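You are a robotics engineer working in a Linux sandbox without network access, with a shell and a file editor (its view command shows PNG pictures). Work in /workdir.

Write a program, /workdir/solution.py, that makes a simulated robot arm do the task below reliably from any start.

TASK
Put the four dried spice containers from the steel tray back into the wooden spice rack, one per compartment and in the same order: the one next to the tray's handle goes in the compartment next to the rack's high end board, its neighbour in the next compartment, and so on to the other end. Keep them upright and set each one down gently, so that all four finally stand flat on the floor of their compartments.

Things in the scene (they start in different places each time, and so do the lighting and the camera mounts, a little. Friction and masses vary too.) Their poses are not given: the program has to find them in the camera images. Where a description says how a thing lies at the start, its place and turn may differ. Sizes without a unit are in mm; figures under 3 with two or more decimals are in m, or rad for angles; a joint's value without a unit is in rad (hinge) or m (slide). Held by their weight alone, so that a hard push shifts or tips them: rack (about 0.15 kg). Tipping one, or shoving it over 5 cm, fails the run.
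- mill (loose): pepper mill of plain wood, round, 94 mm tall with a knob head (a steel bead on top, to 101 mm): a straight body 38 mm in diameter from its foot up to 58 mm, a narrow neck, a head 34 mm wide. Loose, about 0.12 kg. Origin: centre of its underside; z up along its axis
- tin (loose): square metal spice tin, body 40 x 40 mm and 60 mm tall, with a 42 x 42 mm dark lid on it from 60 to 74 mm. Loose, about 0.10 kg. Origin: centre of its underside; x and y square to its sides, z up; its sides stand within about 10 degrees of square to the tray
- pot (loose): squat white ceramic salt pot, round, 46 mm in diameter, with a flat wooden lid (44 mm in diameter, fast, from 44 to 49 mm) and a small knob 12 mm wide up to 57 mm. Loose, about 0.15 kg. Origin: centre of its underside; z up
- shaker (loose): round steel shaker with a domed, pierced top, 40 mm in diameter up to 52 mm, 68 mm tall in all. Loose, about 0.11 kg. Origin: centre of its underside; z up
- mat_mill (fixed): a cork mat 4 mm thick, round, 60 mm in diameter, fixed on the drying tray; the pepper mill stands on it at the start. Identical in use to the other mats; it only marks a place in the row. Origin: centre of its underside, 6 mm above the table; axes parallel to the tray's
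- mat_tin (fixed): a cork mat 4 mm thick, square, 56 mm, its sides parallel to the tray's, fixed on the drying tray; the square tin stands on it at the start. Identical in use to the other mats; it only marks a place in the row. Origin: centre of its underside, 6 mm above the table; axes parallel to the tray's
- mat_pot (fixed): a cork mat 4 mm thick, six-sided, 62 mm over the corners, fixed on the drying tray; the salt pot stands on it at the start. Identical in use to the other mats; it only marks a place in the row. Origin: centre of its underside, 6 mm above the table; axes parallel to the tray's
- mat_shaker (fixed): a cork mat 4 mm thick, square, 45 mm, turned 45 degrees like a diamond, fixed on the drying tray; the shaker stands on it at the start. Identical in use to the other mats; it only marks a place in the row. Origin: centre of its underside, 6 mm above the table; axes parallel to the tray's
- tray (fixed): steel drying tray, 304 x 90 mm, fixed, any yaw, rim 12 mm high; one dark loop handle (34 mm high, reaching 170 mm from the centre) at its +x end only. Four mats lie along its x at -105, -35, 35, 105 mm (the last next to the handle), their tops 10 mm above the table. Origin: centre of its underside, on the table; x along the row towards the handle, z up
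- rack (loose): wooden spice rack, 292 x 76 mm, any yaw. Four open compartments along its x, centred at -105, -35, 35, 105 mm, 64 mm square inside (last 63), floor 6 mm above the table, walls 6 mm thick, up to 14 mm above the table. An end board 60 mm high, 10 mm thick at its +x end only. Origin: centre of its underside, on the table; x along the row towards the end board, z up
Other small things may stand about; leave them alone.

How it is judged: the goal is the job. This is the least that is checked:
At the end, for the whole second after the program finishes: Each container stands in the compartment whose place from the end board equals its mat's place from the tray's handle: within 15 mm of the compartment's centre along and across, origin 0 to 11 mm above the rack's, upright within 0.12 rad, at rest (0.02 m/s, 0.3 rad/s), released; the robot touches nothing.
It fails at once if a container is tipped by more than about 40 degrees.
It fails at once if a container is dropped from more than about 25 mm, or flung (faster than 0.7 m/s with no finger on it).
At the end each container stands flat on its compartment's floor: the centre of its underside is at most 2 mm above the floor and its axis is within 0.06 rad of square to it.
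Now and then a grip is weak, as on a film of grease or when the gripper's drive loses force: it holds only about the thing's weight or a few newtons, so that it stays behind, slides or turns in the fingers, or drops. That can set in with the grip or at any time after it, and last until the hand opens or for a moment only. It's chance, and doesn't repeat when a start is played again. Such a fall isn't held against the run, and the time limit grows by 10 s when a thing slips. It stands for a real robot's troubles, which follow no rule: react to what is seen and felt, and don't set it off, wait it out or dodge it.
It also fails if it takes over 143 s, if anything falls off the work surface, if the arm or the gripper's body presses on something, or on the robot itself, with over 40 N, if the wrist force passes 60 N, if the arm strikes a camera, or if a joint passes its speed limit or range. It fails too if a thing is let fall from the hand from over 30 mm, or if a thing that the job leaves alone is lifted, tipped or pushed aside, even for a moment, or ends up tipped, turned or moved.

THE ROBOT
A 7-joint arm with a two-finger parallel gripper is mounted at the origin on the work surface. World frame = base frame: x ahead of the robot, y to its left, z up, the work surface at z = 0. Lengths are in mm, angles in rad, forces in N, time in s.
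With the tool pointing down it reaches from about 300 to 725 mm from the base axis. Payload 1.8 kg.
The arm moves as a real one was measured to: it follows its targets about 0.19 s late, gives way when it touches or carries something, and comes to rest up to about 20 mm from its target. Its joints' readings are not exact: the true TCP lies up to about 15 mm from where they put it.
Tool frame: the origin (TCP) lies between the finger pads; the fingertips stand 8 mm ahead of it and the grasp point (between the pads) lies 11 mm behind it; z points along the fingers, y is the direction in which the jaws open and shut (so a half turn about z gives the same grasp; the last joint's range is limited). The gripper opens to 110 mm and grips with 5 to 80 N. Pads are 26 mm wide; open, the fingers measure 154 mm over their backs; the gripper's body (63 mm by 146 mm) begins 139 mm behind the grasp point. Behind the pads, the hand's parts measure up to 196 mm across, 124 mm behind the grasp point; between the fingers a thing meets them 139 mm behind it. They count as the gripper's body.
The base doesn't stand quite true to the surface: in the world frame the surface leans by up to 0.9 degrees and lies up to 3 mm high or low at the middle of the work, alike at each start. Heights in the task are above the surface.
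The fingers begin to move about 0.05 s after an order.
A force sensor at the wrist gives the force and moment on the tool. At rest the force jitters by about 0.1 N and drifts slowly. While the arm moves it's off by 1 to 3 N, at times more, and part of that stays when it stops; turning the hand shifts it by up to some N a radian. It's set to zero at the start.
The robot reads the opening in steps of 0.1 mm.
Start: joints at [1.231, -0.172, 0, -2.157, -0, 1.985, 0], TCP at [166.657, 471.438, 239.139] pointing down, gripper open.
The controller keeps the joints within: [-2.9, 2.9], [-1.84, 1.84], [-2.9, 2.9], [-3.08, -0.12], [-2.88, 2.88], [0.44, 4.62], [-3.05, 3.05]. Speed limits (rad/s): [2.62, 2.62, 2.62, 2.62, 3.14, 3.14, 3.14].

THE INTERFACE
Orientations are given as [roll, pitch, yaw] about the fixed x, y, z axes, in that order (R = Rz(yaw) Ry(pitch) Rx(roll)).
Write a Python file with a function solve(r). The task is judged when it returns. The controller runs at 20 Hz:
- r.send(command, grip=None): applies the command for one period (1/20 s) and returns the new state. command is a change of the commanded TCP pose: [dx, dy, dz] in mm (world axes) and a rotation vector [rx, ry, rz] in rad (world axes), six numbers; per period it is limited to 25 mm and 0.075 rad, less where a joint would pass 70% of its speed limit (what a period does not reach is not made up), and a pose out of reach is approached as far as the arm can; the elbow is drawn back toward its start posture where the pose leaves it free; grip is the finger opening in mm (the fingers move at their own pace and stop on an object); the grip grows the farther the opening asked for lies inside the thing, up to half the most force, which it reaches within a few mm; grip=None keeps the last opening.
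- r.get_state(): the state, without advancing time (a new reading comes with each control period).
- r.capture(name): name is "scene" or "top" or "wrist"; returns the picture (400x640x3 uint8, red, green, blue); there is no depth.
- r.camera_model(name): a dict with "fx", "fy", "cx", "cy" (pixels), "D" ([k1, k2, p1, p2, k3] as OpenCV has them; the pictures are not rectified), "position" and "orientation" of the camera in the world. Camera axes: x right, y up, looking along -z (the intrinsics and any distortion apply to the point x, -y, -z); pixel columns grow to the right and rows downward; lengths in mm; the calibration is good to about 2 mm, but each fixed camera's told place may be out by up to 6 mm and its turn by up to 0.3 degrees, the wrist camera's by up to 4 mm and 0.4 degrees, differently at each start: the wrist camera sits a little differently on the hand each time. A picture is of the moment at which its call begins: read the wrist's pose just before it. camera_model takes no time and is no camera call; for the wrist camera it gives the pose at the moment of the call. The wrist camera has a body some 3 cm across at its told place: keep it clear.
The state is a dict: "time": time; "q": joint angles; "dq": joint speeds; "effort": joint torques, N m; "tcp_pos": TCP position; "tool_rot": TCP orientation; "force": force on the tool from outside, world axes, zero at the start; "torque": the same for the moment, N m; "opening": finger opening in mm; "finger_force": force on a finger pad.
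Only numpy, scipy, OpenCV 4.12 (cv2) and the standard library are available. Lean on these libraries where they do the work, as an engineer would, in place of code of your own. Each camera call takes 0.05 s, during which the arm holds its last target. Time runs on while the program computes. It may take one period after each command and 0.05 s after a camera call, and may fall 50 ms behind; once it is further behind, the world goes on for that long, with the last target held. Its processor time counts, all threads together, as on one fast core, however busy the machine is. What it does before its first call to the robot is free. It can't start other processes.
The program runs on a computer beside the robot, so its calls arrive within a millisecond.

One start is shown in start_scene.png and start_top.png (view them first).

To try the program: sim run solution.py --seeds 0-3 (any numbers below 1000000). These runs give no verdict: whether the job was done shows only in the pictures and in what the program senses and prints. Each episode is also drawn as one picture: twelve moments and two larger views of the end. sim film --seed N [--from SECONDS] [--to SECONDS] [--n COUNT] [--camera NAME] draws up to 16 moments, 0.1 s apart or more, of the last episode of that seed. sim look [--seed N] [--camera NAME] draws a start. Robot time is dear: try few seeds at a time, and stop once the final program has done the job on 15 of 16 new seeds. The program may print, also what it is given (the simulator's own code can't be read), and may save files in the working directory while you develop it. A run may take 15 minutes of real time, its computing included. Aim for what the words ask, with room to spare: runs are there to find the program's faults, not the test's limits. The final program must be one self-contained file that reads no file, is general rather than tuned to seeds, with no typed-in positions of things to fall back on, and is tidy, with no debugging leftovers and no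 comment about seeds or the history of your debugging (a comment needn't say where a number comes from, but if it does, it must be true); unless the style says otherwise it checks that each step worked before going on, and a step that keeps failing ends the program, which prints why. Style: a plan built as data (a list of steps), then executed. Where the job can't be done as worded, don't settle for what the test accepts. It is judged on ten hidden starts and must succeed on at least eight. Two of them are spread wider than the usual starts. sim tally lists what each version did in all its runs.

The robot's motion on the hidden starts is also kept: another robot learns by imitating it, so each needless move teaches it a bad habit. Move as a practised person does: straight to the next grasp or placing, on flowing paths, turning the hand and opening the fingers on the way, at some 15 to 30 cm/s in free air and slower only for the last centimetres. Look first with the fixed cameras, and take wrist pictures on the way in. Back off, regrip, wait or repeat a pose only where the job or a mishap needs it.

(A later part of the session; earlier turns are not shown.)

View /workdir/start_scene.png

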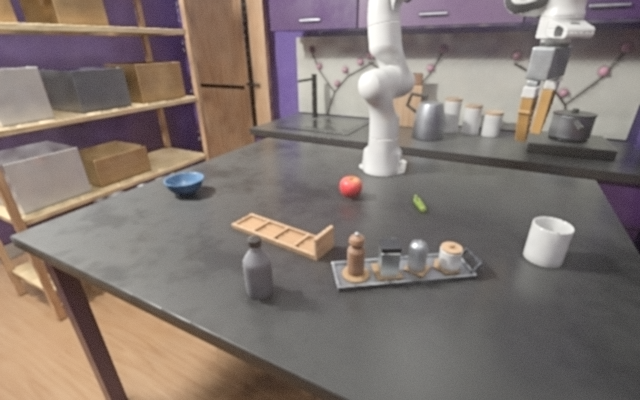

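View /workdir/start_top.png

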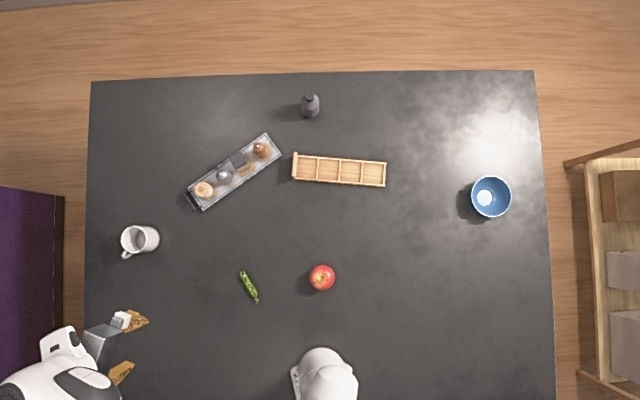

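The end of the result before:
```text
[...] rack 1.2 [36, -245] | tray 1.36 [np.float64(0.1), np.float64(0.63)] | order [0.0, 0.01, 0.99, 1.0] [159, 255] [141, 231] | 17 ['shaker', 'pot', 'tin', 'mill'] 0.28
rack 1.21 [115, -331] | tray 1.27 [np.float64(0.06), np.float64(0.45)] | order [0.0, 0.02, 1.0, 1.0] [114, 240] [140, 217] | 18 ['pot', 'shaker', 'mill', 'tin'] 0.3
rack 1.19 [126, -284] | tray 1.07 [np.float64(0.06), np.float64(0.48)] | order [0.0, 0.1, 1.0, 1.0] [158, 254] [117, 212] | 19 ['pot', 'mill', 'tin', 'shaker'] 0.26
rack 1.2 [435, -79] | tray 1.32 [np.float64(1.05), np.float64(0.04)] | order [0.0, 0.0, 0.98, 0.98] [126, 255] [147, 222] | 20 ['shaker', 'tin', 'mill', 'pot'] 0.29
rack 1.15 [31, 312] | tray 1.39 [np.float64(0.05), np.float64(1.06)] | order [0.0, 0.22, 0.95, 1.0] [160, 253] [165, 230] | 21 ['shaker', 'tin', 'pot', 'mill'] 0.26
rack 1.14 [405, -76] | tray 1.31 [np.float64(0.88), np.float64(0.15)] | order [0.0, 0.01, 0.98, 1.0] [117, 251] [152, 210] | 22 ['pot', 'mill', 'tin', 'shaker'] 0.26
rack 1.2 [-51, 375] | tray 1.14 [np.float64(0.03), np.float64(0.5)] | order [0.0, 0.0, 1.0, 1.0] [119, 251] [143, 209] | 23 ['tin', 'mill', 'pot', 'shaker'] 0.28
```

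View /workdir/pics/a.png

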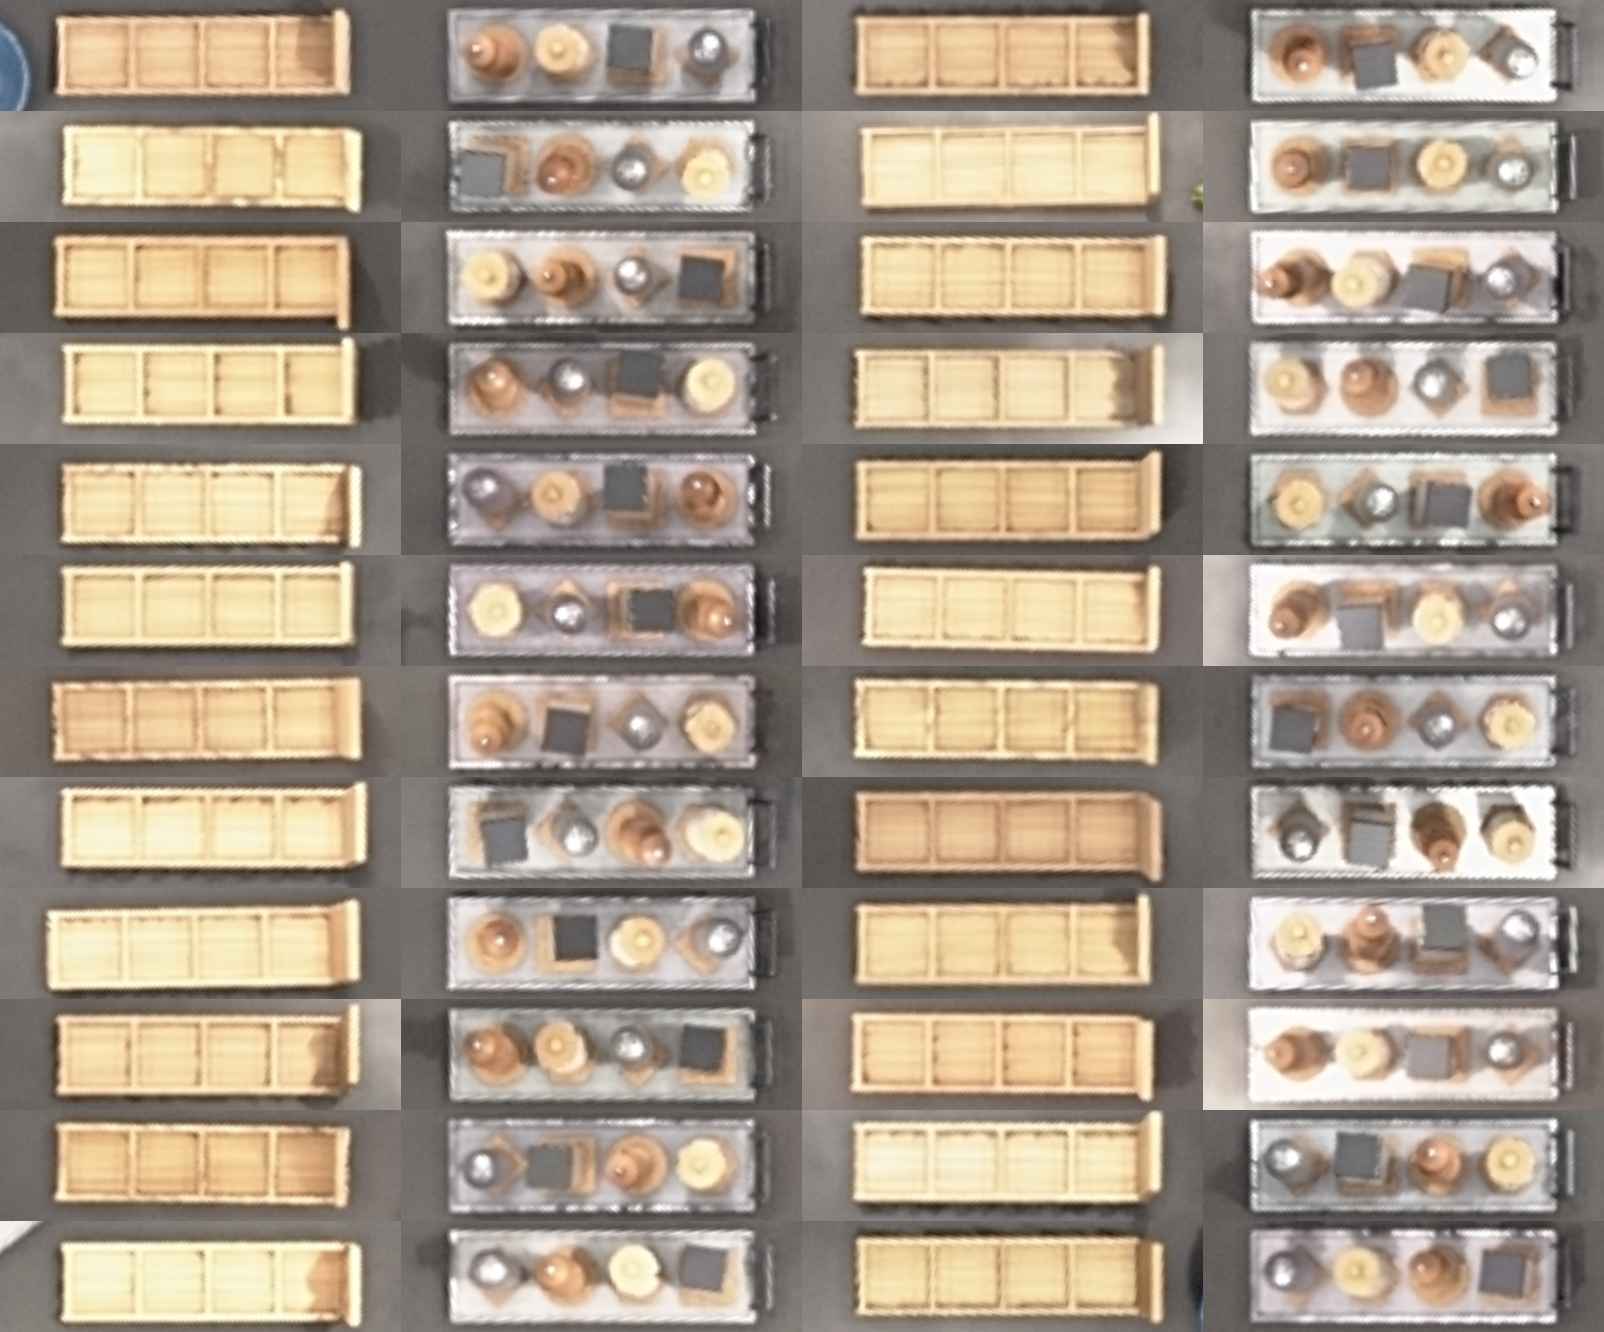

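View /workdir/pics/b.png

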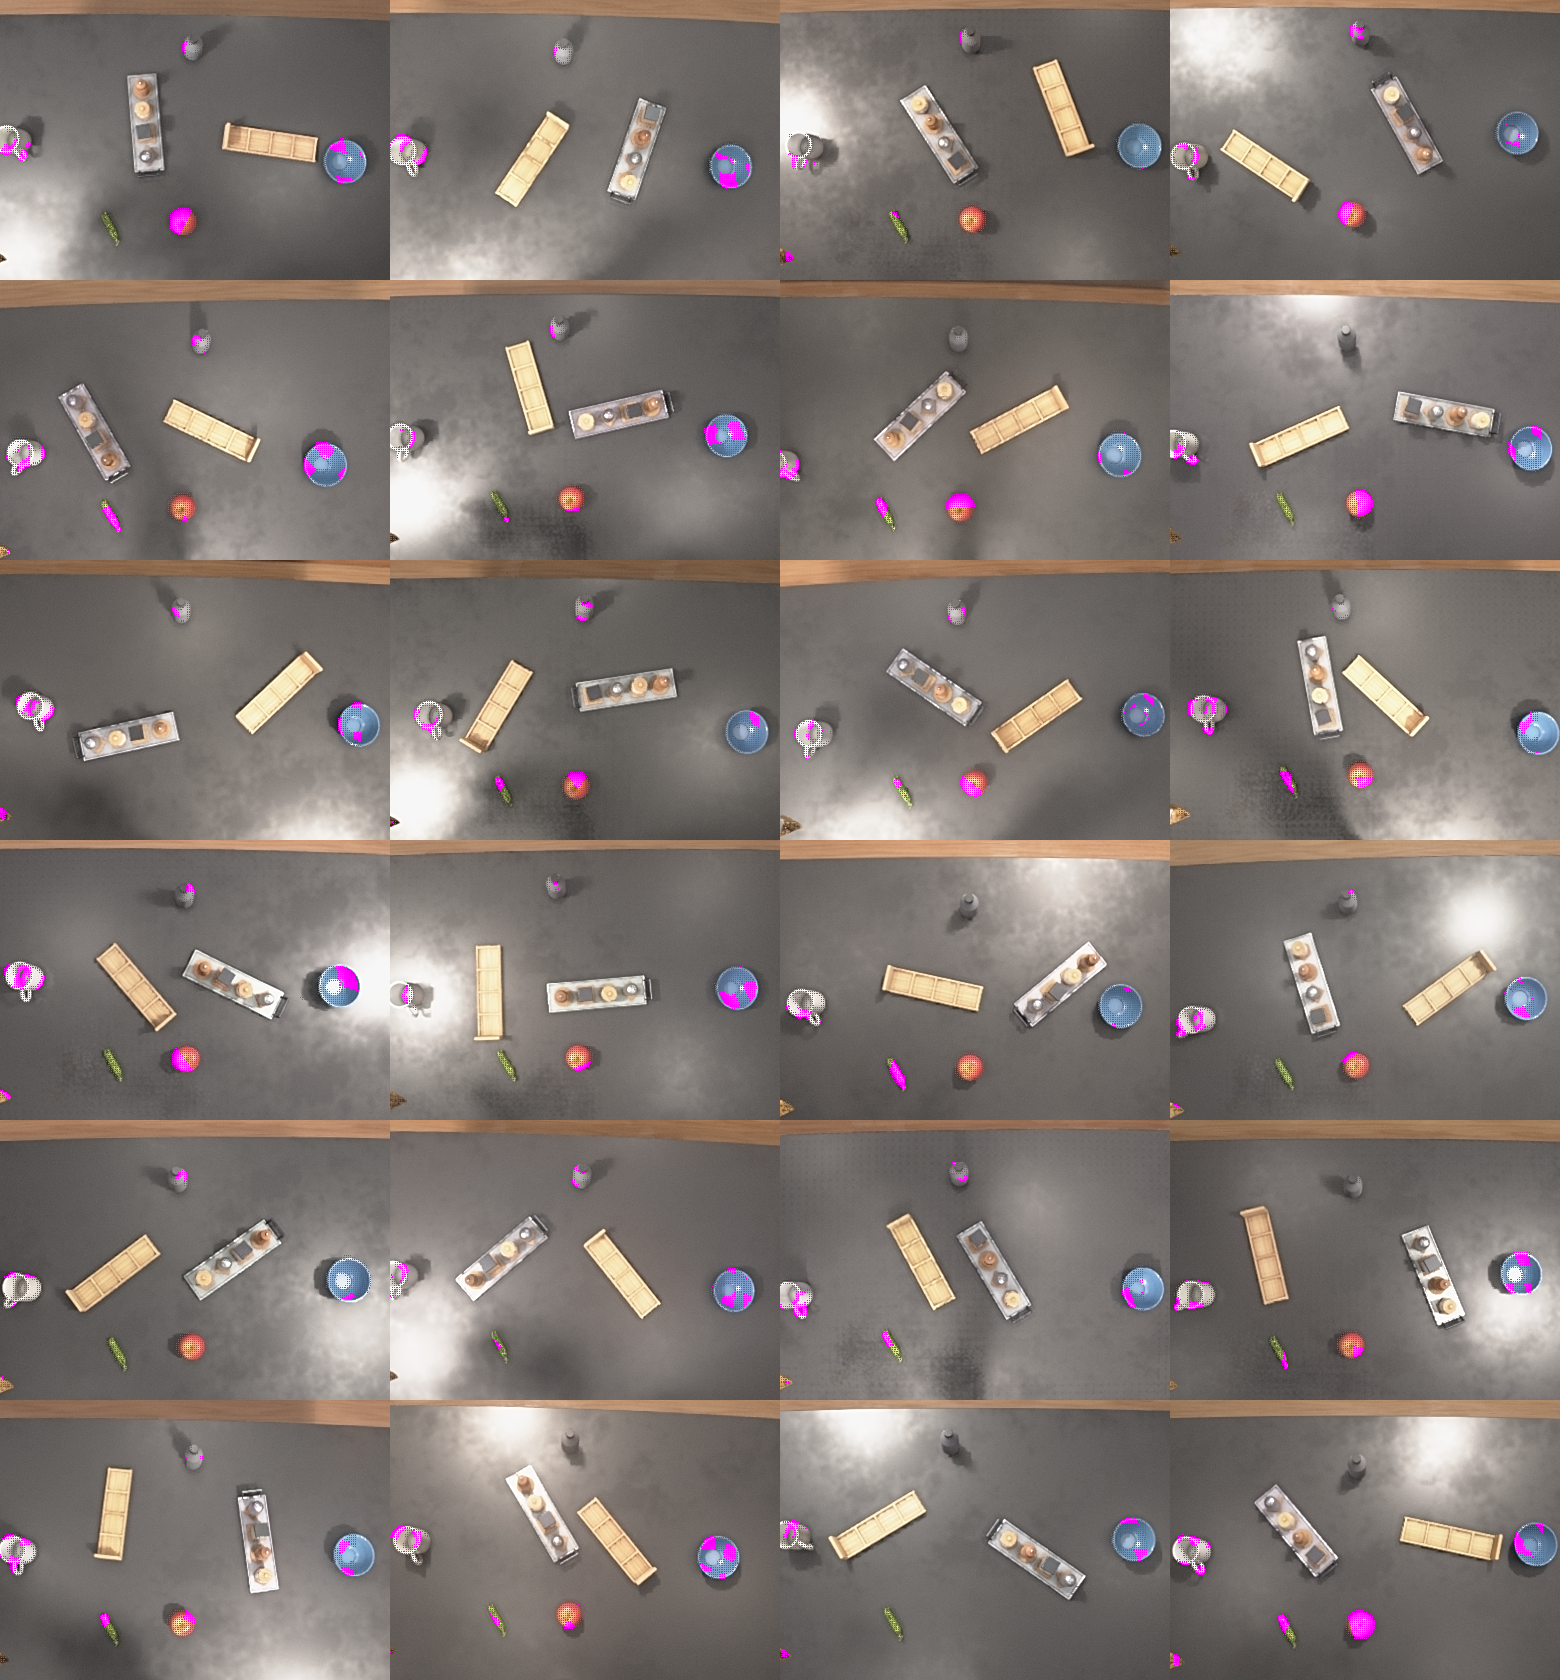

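```bash
cd /workdir; cat > dev/viz.py <<'E'
import cv2,numpy as np
def overlay(view,items,k=3):
    im=cv2.resize(view.image,None,fx=k,fy=k,interpolation=cv2.INTER_CUBIC)
    for parts,pose,blocked,col in items:
        l=view.outline(parts,pose,blocked,3)
        if not len(l.points): continue
        uv=(view.project(pose(l.points))+.5)*k-.5
        for p,n in zip(uv,l.normals): cv2.line(im,tuple(np.rint(p).astype(int)),tuple(np.rint(p+n*1).astype(int)),col,1)
    return im
E
cat > dev/t2.py <<'E'
from geo import load
from p1 import *
d=load(8); top=View(d['top'],d['top_m']); sc=View(d['scene'],d['scene_m'])
rack,tray,order,cl=survey(top,sc)
for parts in (RACK[:1],RACK[1:2],TRAY_RIM[:1],KINDS['shaker'].parts):
    l=top.outline(parts,rack,top.blocked,3); uv=top.project(rack(l.points)); print(np.sign(((uv.mean(0)-uv)*l.normals).sum(1)).mean())
print(top.channels.shape,top.channels[100,100])
p=rack
for i in range(4):
    s,p=top.refine(RACK[:2],p,p,ON_TABLE,top.blocked); print(s,p.p,p.yaw)
E
python3 dev/t2.py
```

```text
rack 1.17 [-77, 196] | tray 1.39 [np.float64(0.47), np.float64(0.07)] | order [0.02, 0.1, 0.98, 1.0] [92, 254] [155, 211] | 1.0
1.0
1.0
1.0
(400, 640, 2) [0.417638   0.05579026]
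0.5922555923461914 [ 5.65997900e+02 -3.06437443e+02 -7.70218563e-06] -0.7856748399216601
0.5809601545333862 [ 5.65960024e+02 -3.06437445e+02 -1.06711400e-05] -0.7850091137234323
0.5797972679138184 [ 5.65985282e+02 -3.06427676e+02 -1.28910499e-05] -0.7847074823934708
0.5863029956817627 [ 5.66026108e+02 -3.06365316e+02 -1.53371544e-05] -0.7845220532334907
```

```bash
cd /workdir; cat > dev/t2.py <<'E'
from geo import load
from p1 import *
from viz import *
o=[]
for i in (8,13,10):
  d=load(i); top=View(d['top'],d['top_m']); sc=View(d['scene'],d['scene_m'])
  rack,tray,order,cl=survey(top,sc)
  r=[]
  for v in (top,sc):
    im=overlay(v,[(RACK[:2],rack,top.blocked,(0,0,255))],4); u=(v.project(rack.p)*4).astype(int)
    r.append(im[u[1]-240:u[1]+240,u[0]-240:u[0]+240])
  o.append(np.vstack(r))
cv2.imwrite('/workdir/pics/a.png',np.hstack(o)[...,::-1])
E
python3 dev/t2.py
```

View /workdir/pics/a.png

```text
rack 1.17 [-77, 196] | tray 1.39 [np.float64(0.47), np.float64(0.07)] | order [0.02, 0.1, 0.98, 1.0] [92, 254] [155, 211] | rack 1.16 [35, 425] | tray 1.51 [np.float64(0.08), np.float64(1.06)] | order [0.0, 0.12, 1.0, 1.0] [126, 254] [143, 212] | rack 1.2 [77, 54] | tray 1.38 [np.float64(0.03), np.float64(0.45)] | order [0.0, 0.03, 1.0, 1.0] [117, 251] [167, 234] |
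```

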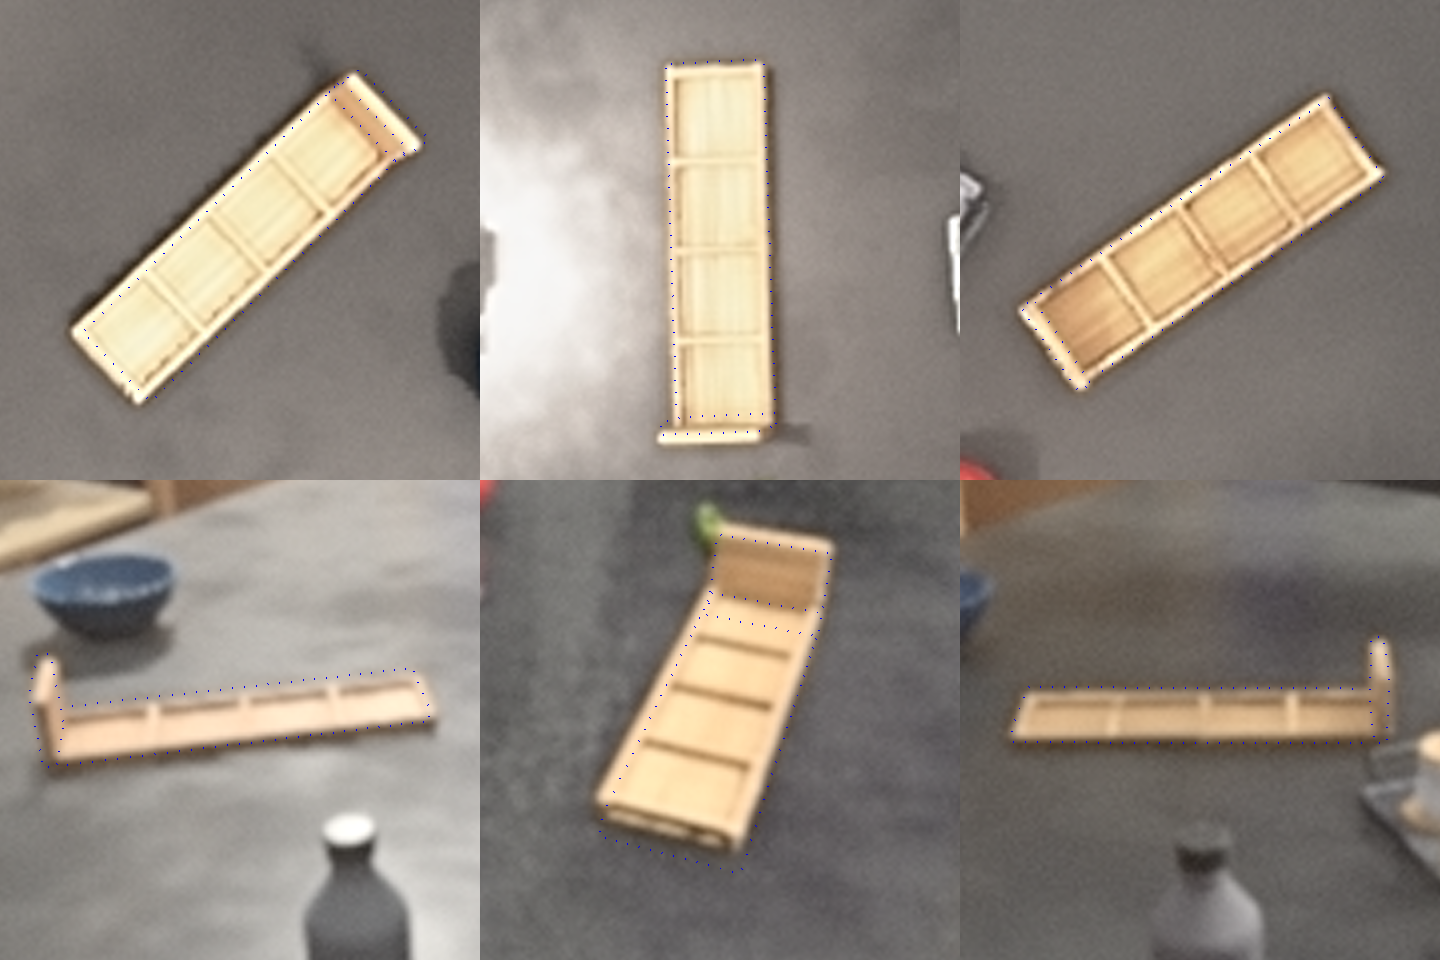

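```bash
cd /workdir; python3 - <<'E'
s=open('dev/p1.py').read()
s=s.replace("np.clip(np.minimum(r - b, 2.5 * (g - b)) / (r + 20) * 10 - 0.8, 0, 1)","np.clip((np.minimum(r - b, 2.5 * (g - b)) - 22) / 20, 0, 1)")
s=s.replace("ANY, BRIGHT, DARK, WOOD, STEEL = (0, 0), (1, 0), (-1, 0), (0, 1), (0, -1)","ANY, BRIGHT, DARK, WOOD, PALE_WOOD, STEEL = (0, 0), (1, 0), (-1, 0), (0, 1), (0.7, 0.7), (0, -1)")
s=s.replace("(0, 14)), WOOD","(0, 14)), PALE_WOOD").replace("(0, 60)), WOOD","(0, 60)), PALE_WOOD")
s=s.replace("HANDLE = box((164, 170), (-31, 31), (29, 34))","""HANDLE = [Part(box((164, 170), (-31, 31), (29, 34)), ANY)] + [
    Part(np.vstack([box((154, 157), (y - 2.5, y + 2.5), (16,)), box((164, 168), (y - 2.5, y + 2.5), (31,))]), DARK)
    for y in (-28, 28)]""")
a=s.index("def handle_evidence"); b=s.index("def find_tray")
s=s[:a]+'''def handle_evidence(view, tray):
    """How plainly the handle's outline shows at the tray's +x end."""
    return view.search(HANDLE, tray, nudge_grid(3, 1.5), view.blocked, spacing=1, blur=1)[0]


'''+s[b:]
s=s.replace("DBG('tray', round(score,2), [round(handle_evidence(top, p),2) for p in both_ways(pose)])","DBG('tray', round(score,2), [round(float(handle_evidence(top, p)),2) for p in both_ways(pose)],[round(float(h2(top, p)),2) for p in both_ways(pose)])")
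s+='''
def h2(view,tray):
    patch, _ = view.plan_view(tray @ level(167, 0, 28), 8, 34, 1)
    g=np.log(patch.mean(2)+20); g=g/np.median(g,axis=0)**0
    bg, _ = view.plan_view(tray @ level(190, 0, 28), 5, 34, 1)
    return np.abs(np.diff(g,axis=0)).mean()*10+np.abs(np.diff(g,axis=1)).mean()*10
'''
a=s.index("def find_clutter"); b=s.index("def survey")
s=s[:a]+'''def find_clutter(picture, grey, free, grid):
    """Spots of the table taken by other things: coloured or sharp-edged, but not mere shadows of the job's."""
    smooth = cv2.GaussianBlur(picture.astype(np.float32), (0, 0), 1.2)
    coloured = np.ptp(smooth, axis=2) > 0.3 * smooth.max(2) + 8
    sharp = np.hypot(cv2.Sobel(grey, -1, 1, 0), cv2.Sobel(grey, -1, 0, 1)) > 0.5
    light = cv2.morphologyEx(grey, cv2.MORPH_TOPHAT, np.ones((21, 21), np.uint8)) > 0.2
    beyond_shadows = cv2.distanceTransform(free.astype(np.uint8), cv2.DIST_L2, 3) * CELL > 50
    taken = (coloured | sharp & (light | beyond_shadows)) & free
    taken = cv2.blur(taken.astype(np.float32), (5, 5)) > 0.2
    return grid[::2, ::2, :2][taken[::2, ::2]]


'''+s[b:]
open('dev/p1.py','w').write(s)
E
python3 dev/t1.py | cut -c1-150
```

View /workdir/pics/b.png

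```text
rack 1.32 [82, -372] | tray 1.29 [0.21, 0.45] [0.1, 0.62] | order [0.0, 0.0, 1.0, 1.0] [115, 252] [166, 208] | 0 ['shaker', 'tin', 'pot', 'mill'] 0.31
rack 1.29 [-279, 48] | tray 1.29 [0.64, 0.21] [0.69, 0.11] | order [0.0, 0.0, 1.0, 1.0] [142, 241] [124, 228] | 1 ['pot', 'shaker', 'mill', 'tin'] 0.3
rack 1.27 [-139, 313] | tray 1.28 [0.27, 0.55] [0.1, 0.82] | order [0.01, 0.02, 1.0, 1.0] [97, 255] [144, 222] | 2 ['tin', 'shaker', 'mill', 'pot'] 0.
rack 1.31 [-295, 268] | tray 1.17 [0.46, 0.37] [0.5, 0.21] | order [0.0, 0.0, 1.0, 1.0] [97, 249] [152, 227] | 3 ['pot', 'tin', 'shaker', 'mill'] 0.28
rack 1.31 [-117, 161] | tray 1.1 [0.18, 0.71] [0.1, 1.22] | order [0.0, 0.0, 0.96, 1.0] [102, 226] [117, 185] | 4 ['mill', 'tin', 'pot', 'shaker'] 0.2
rack 1.32 [-97, 315] | tray 1.36 [0.32, 0.63] [0.16, 0.97] | order [0.0, 0.0, 0.98, 1.0] [99, 252] [152, 231] | 5 ['mill', 'tin', 'shaker', 'pot'] 0.2
rack 1.25 [-61, 202] | tray 1.26 [0.29, 0.44] [0.11, 0.29] | order [0.0, 0.01, 1.0, 1.0] [101, 242] [158, 206] | 6 ['pot', 'shaker', 'tin', 'mill'] 0.
rack 1.24 [288, -81] | tray 1.24 [0.38, 0.51] [0.14, 0.52] | order [0.0, 0.04, 0.98, 0.99] [128, 254] [138, 232] | 7 ['pot', 'mill', 'shaker', 'tin'] 
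rack 1.27 [-82, 149] | tray 1.33 [0.48, 0.34] [0.56, 0.15] | order [0.0, 0.01, 0.98, 1.0] [92, 254] [155, 211] | 8 ['shaker', 'pot', 'tin', 'mill'] 0.
rack 1.28 [363, -160] | tray 1.41 [0.56, 0.26] [0.61, 0.17] | order [0.0, 0.0, 0.99, 1.0] [98, 251] [143, 190] | 9 ['tin', 'shaker', 'pot', 'mill'] 0.
rack 1.31 [40, -172] | tray 1.29 [0.21, 0.54] [0.09, 0.55] | order [0.0, 0.0, 1.0, 1.0] [117, 251] [167, 234] | 10 ['pot', 'mill', 'tin', 'shaker'] 0.
rack 1.24 [-56, 176] | tray 1.29 [0.29, 0.66] [0.15, 0.7] | order [0.0, 0.0, 0.98, 0.98] [130, 252] [182, 242] | 11 ['tin', 'pot', 'mill', 'shaker'] 0
rack 1.32 [-213, 203] | tray 1.2 [0.41, 0.54] [0.19, 0.64] | order [0.0, 0.01, 0.99, 1.0] [130, 252] [132, 207] | 12 ['shaker', 'pot', 'tin', 'mill'] 
rack 1.26 [4, 393] | tray 1.38 [0.35, 0.74] [0.12, 1.12] | order [0.0, 0.02, 1.0, 1.0] [126, 254] [143, 212] | 13 ['shaker', 'pot', 'tin', 'mill'] 0.3
rack 1.29 [143, -273] | tray 1.28 [0.62, 0.25] [1.07, 0.09] | order [0.0, 0.03, 0.99, 1.0] [135, 254] [138, 224] | 14 ['shaker', 'tin', 'pot', 'mill']
rack 1.29 [-58, -33] | tray 1.23 [0.21, 0.5] [0.08, 0.55] | order [0.0, 0.0, 1.0, 1.0] [122, 254] [156, 201] | 15 ['tin', 'shaker', 'mill', 'pot'] 0.3
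rack 1.29 [317, -130] | tray 1.11 [0.41, 0.56] [0.2, 0.51] | order [0.0, 0.02, 1.0, 1.0] [122, 254] [132, 209] | 16 ['mill', 'tin', 'shaker', 'pot'] 0
rack 1.28 [20, -263] | tray 1.29 [0.44, 0.7] [0.11, 0.87] | order [0.0, 0.0, 1.0, 1.0] [159, 255] [141, 231] | 17 ['shaker', 'pot', 'tin', 'mill'] 0.3
rack 1.3 [37, -317] | tray 1.17 [0.29, 0.53] [0.13, 0.57] | order [0.0, 0.0, 1.0, 1.0] [114, 240] [140, 217] | 18 ['pot', 'shaker', 'mill', 'tin'] 0.3
rack 1.28 [102, -387] | tray 0.94 [0.33, 0.64] [0.11, 0.7] | order [0.0, 0.01, 1.0, 1.0] [158, 254] [117, 212] | 19 ['pot', 'mill', 'tin', 'shaker'] 0
rack 1.29 [244, -209] | tray 1.23 [0.76, 0.31] [1.32, 0.11] | order [0.0, 0.0, 0.98, 0.99] [126, 255] [147, 222] | 20 ['shaker', 'tin', 'mill', 'pot']
rack 1.25 [-1, 303] | tray 1.33 [0.32, 0.77] [0.07, 1.13] | order [0.0, 0.1, 0.98, 1.0] [160, 253] [165, 230] | 21 ['shaker', 'tin', 'pot', 'mill'] 0.
rack 1.26 [385, -113] | tray 1.18 [0.77, 0.29] [0.96, 0.19] | order [0.0, 0.0, 0.98, 1.0] [117, 251] [152, 210] | 22 ['pot', 'mill', 'tin', 'shaker'] 
rack 1.29 [-135, 141] | tray 1.08 [0.19, 0.52] [0.11, 0.62] | order [0.0, 0.0, 1.0, 1.0] [119, 251] [143, 209] | 23 ['tin', 'mill', 'pot', 'shaker'] 0
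```

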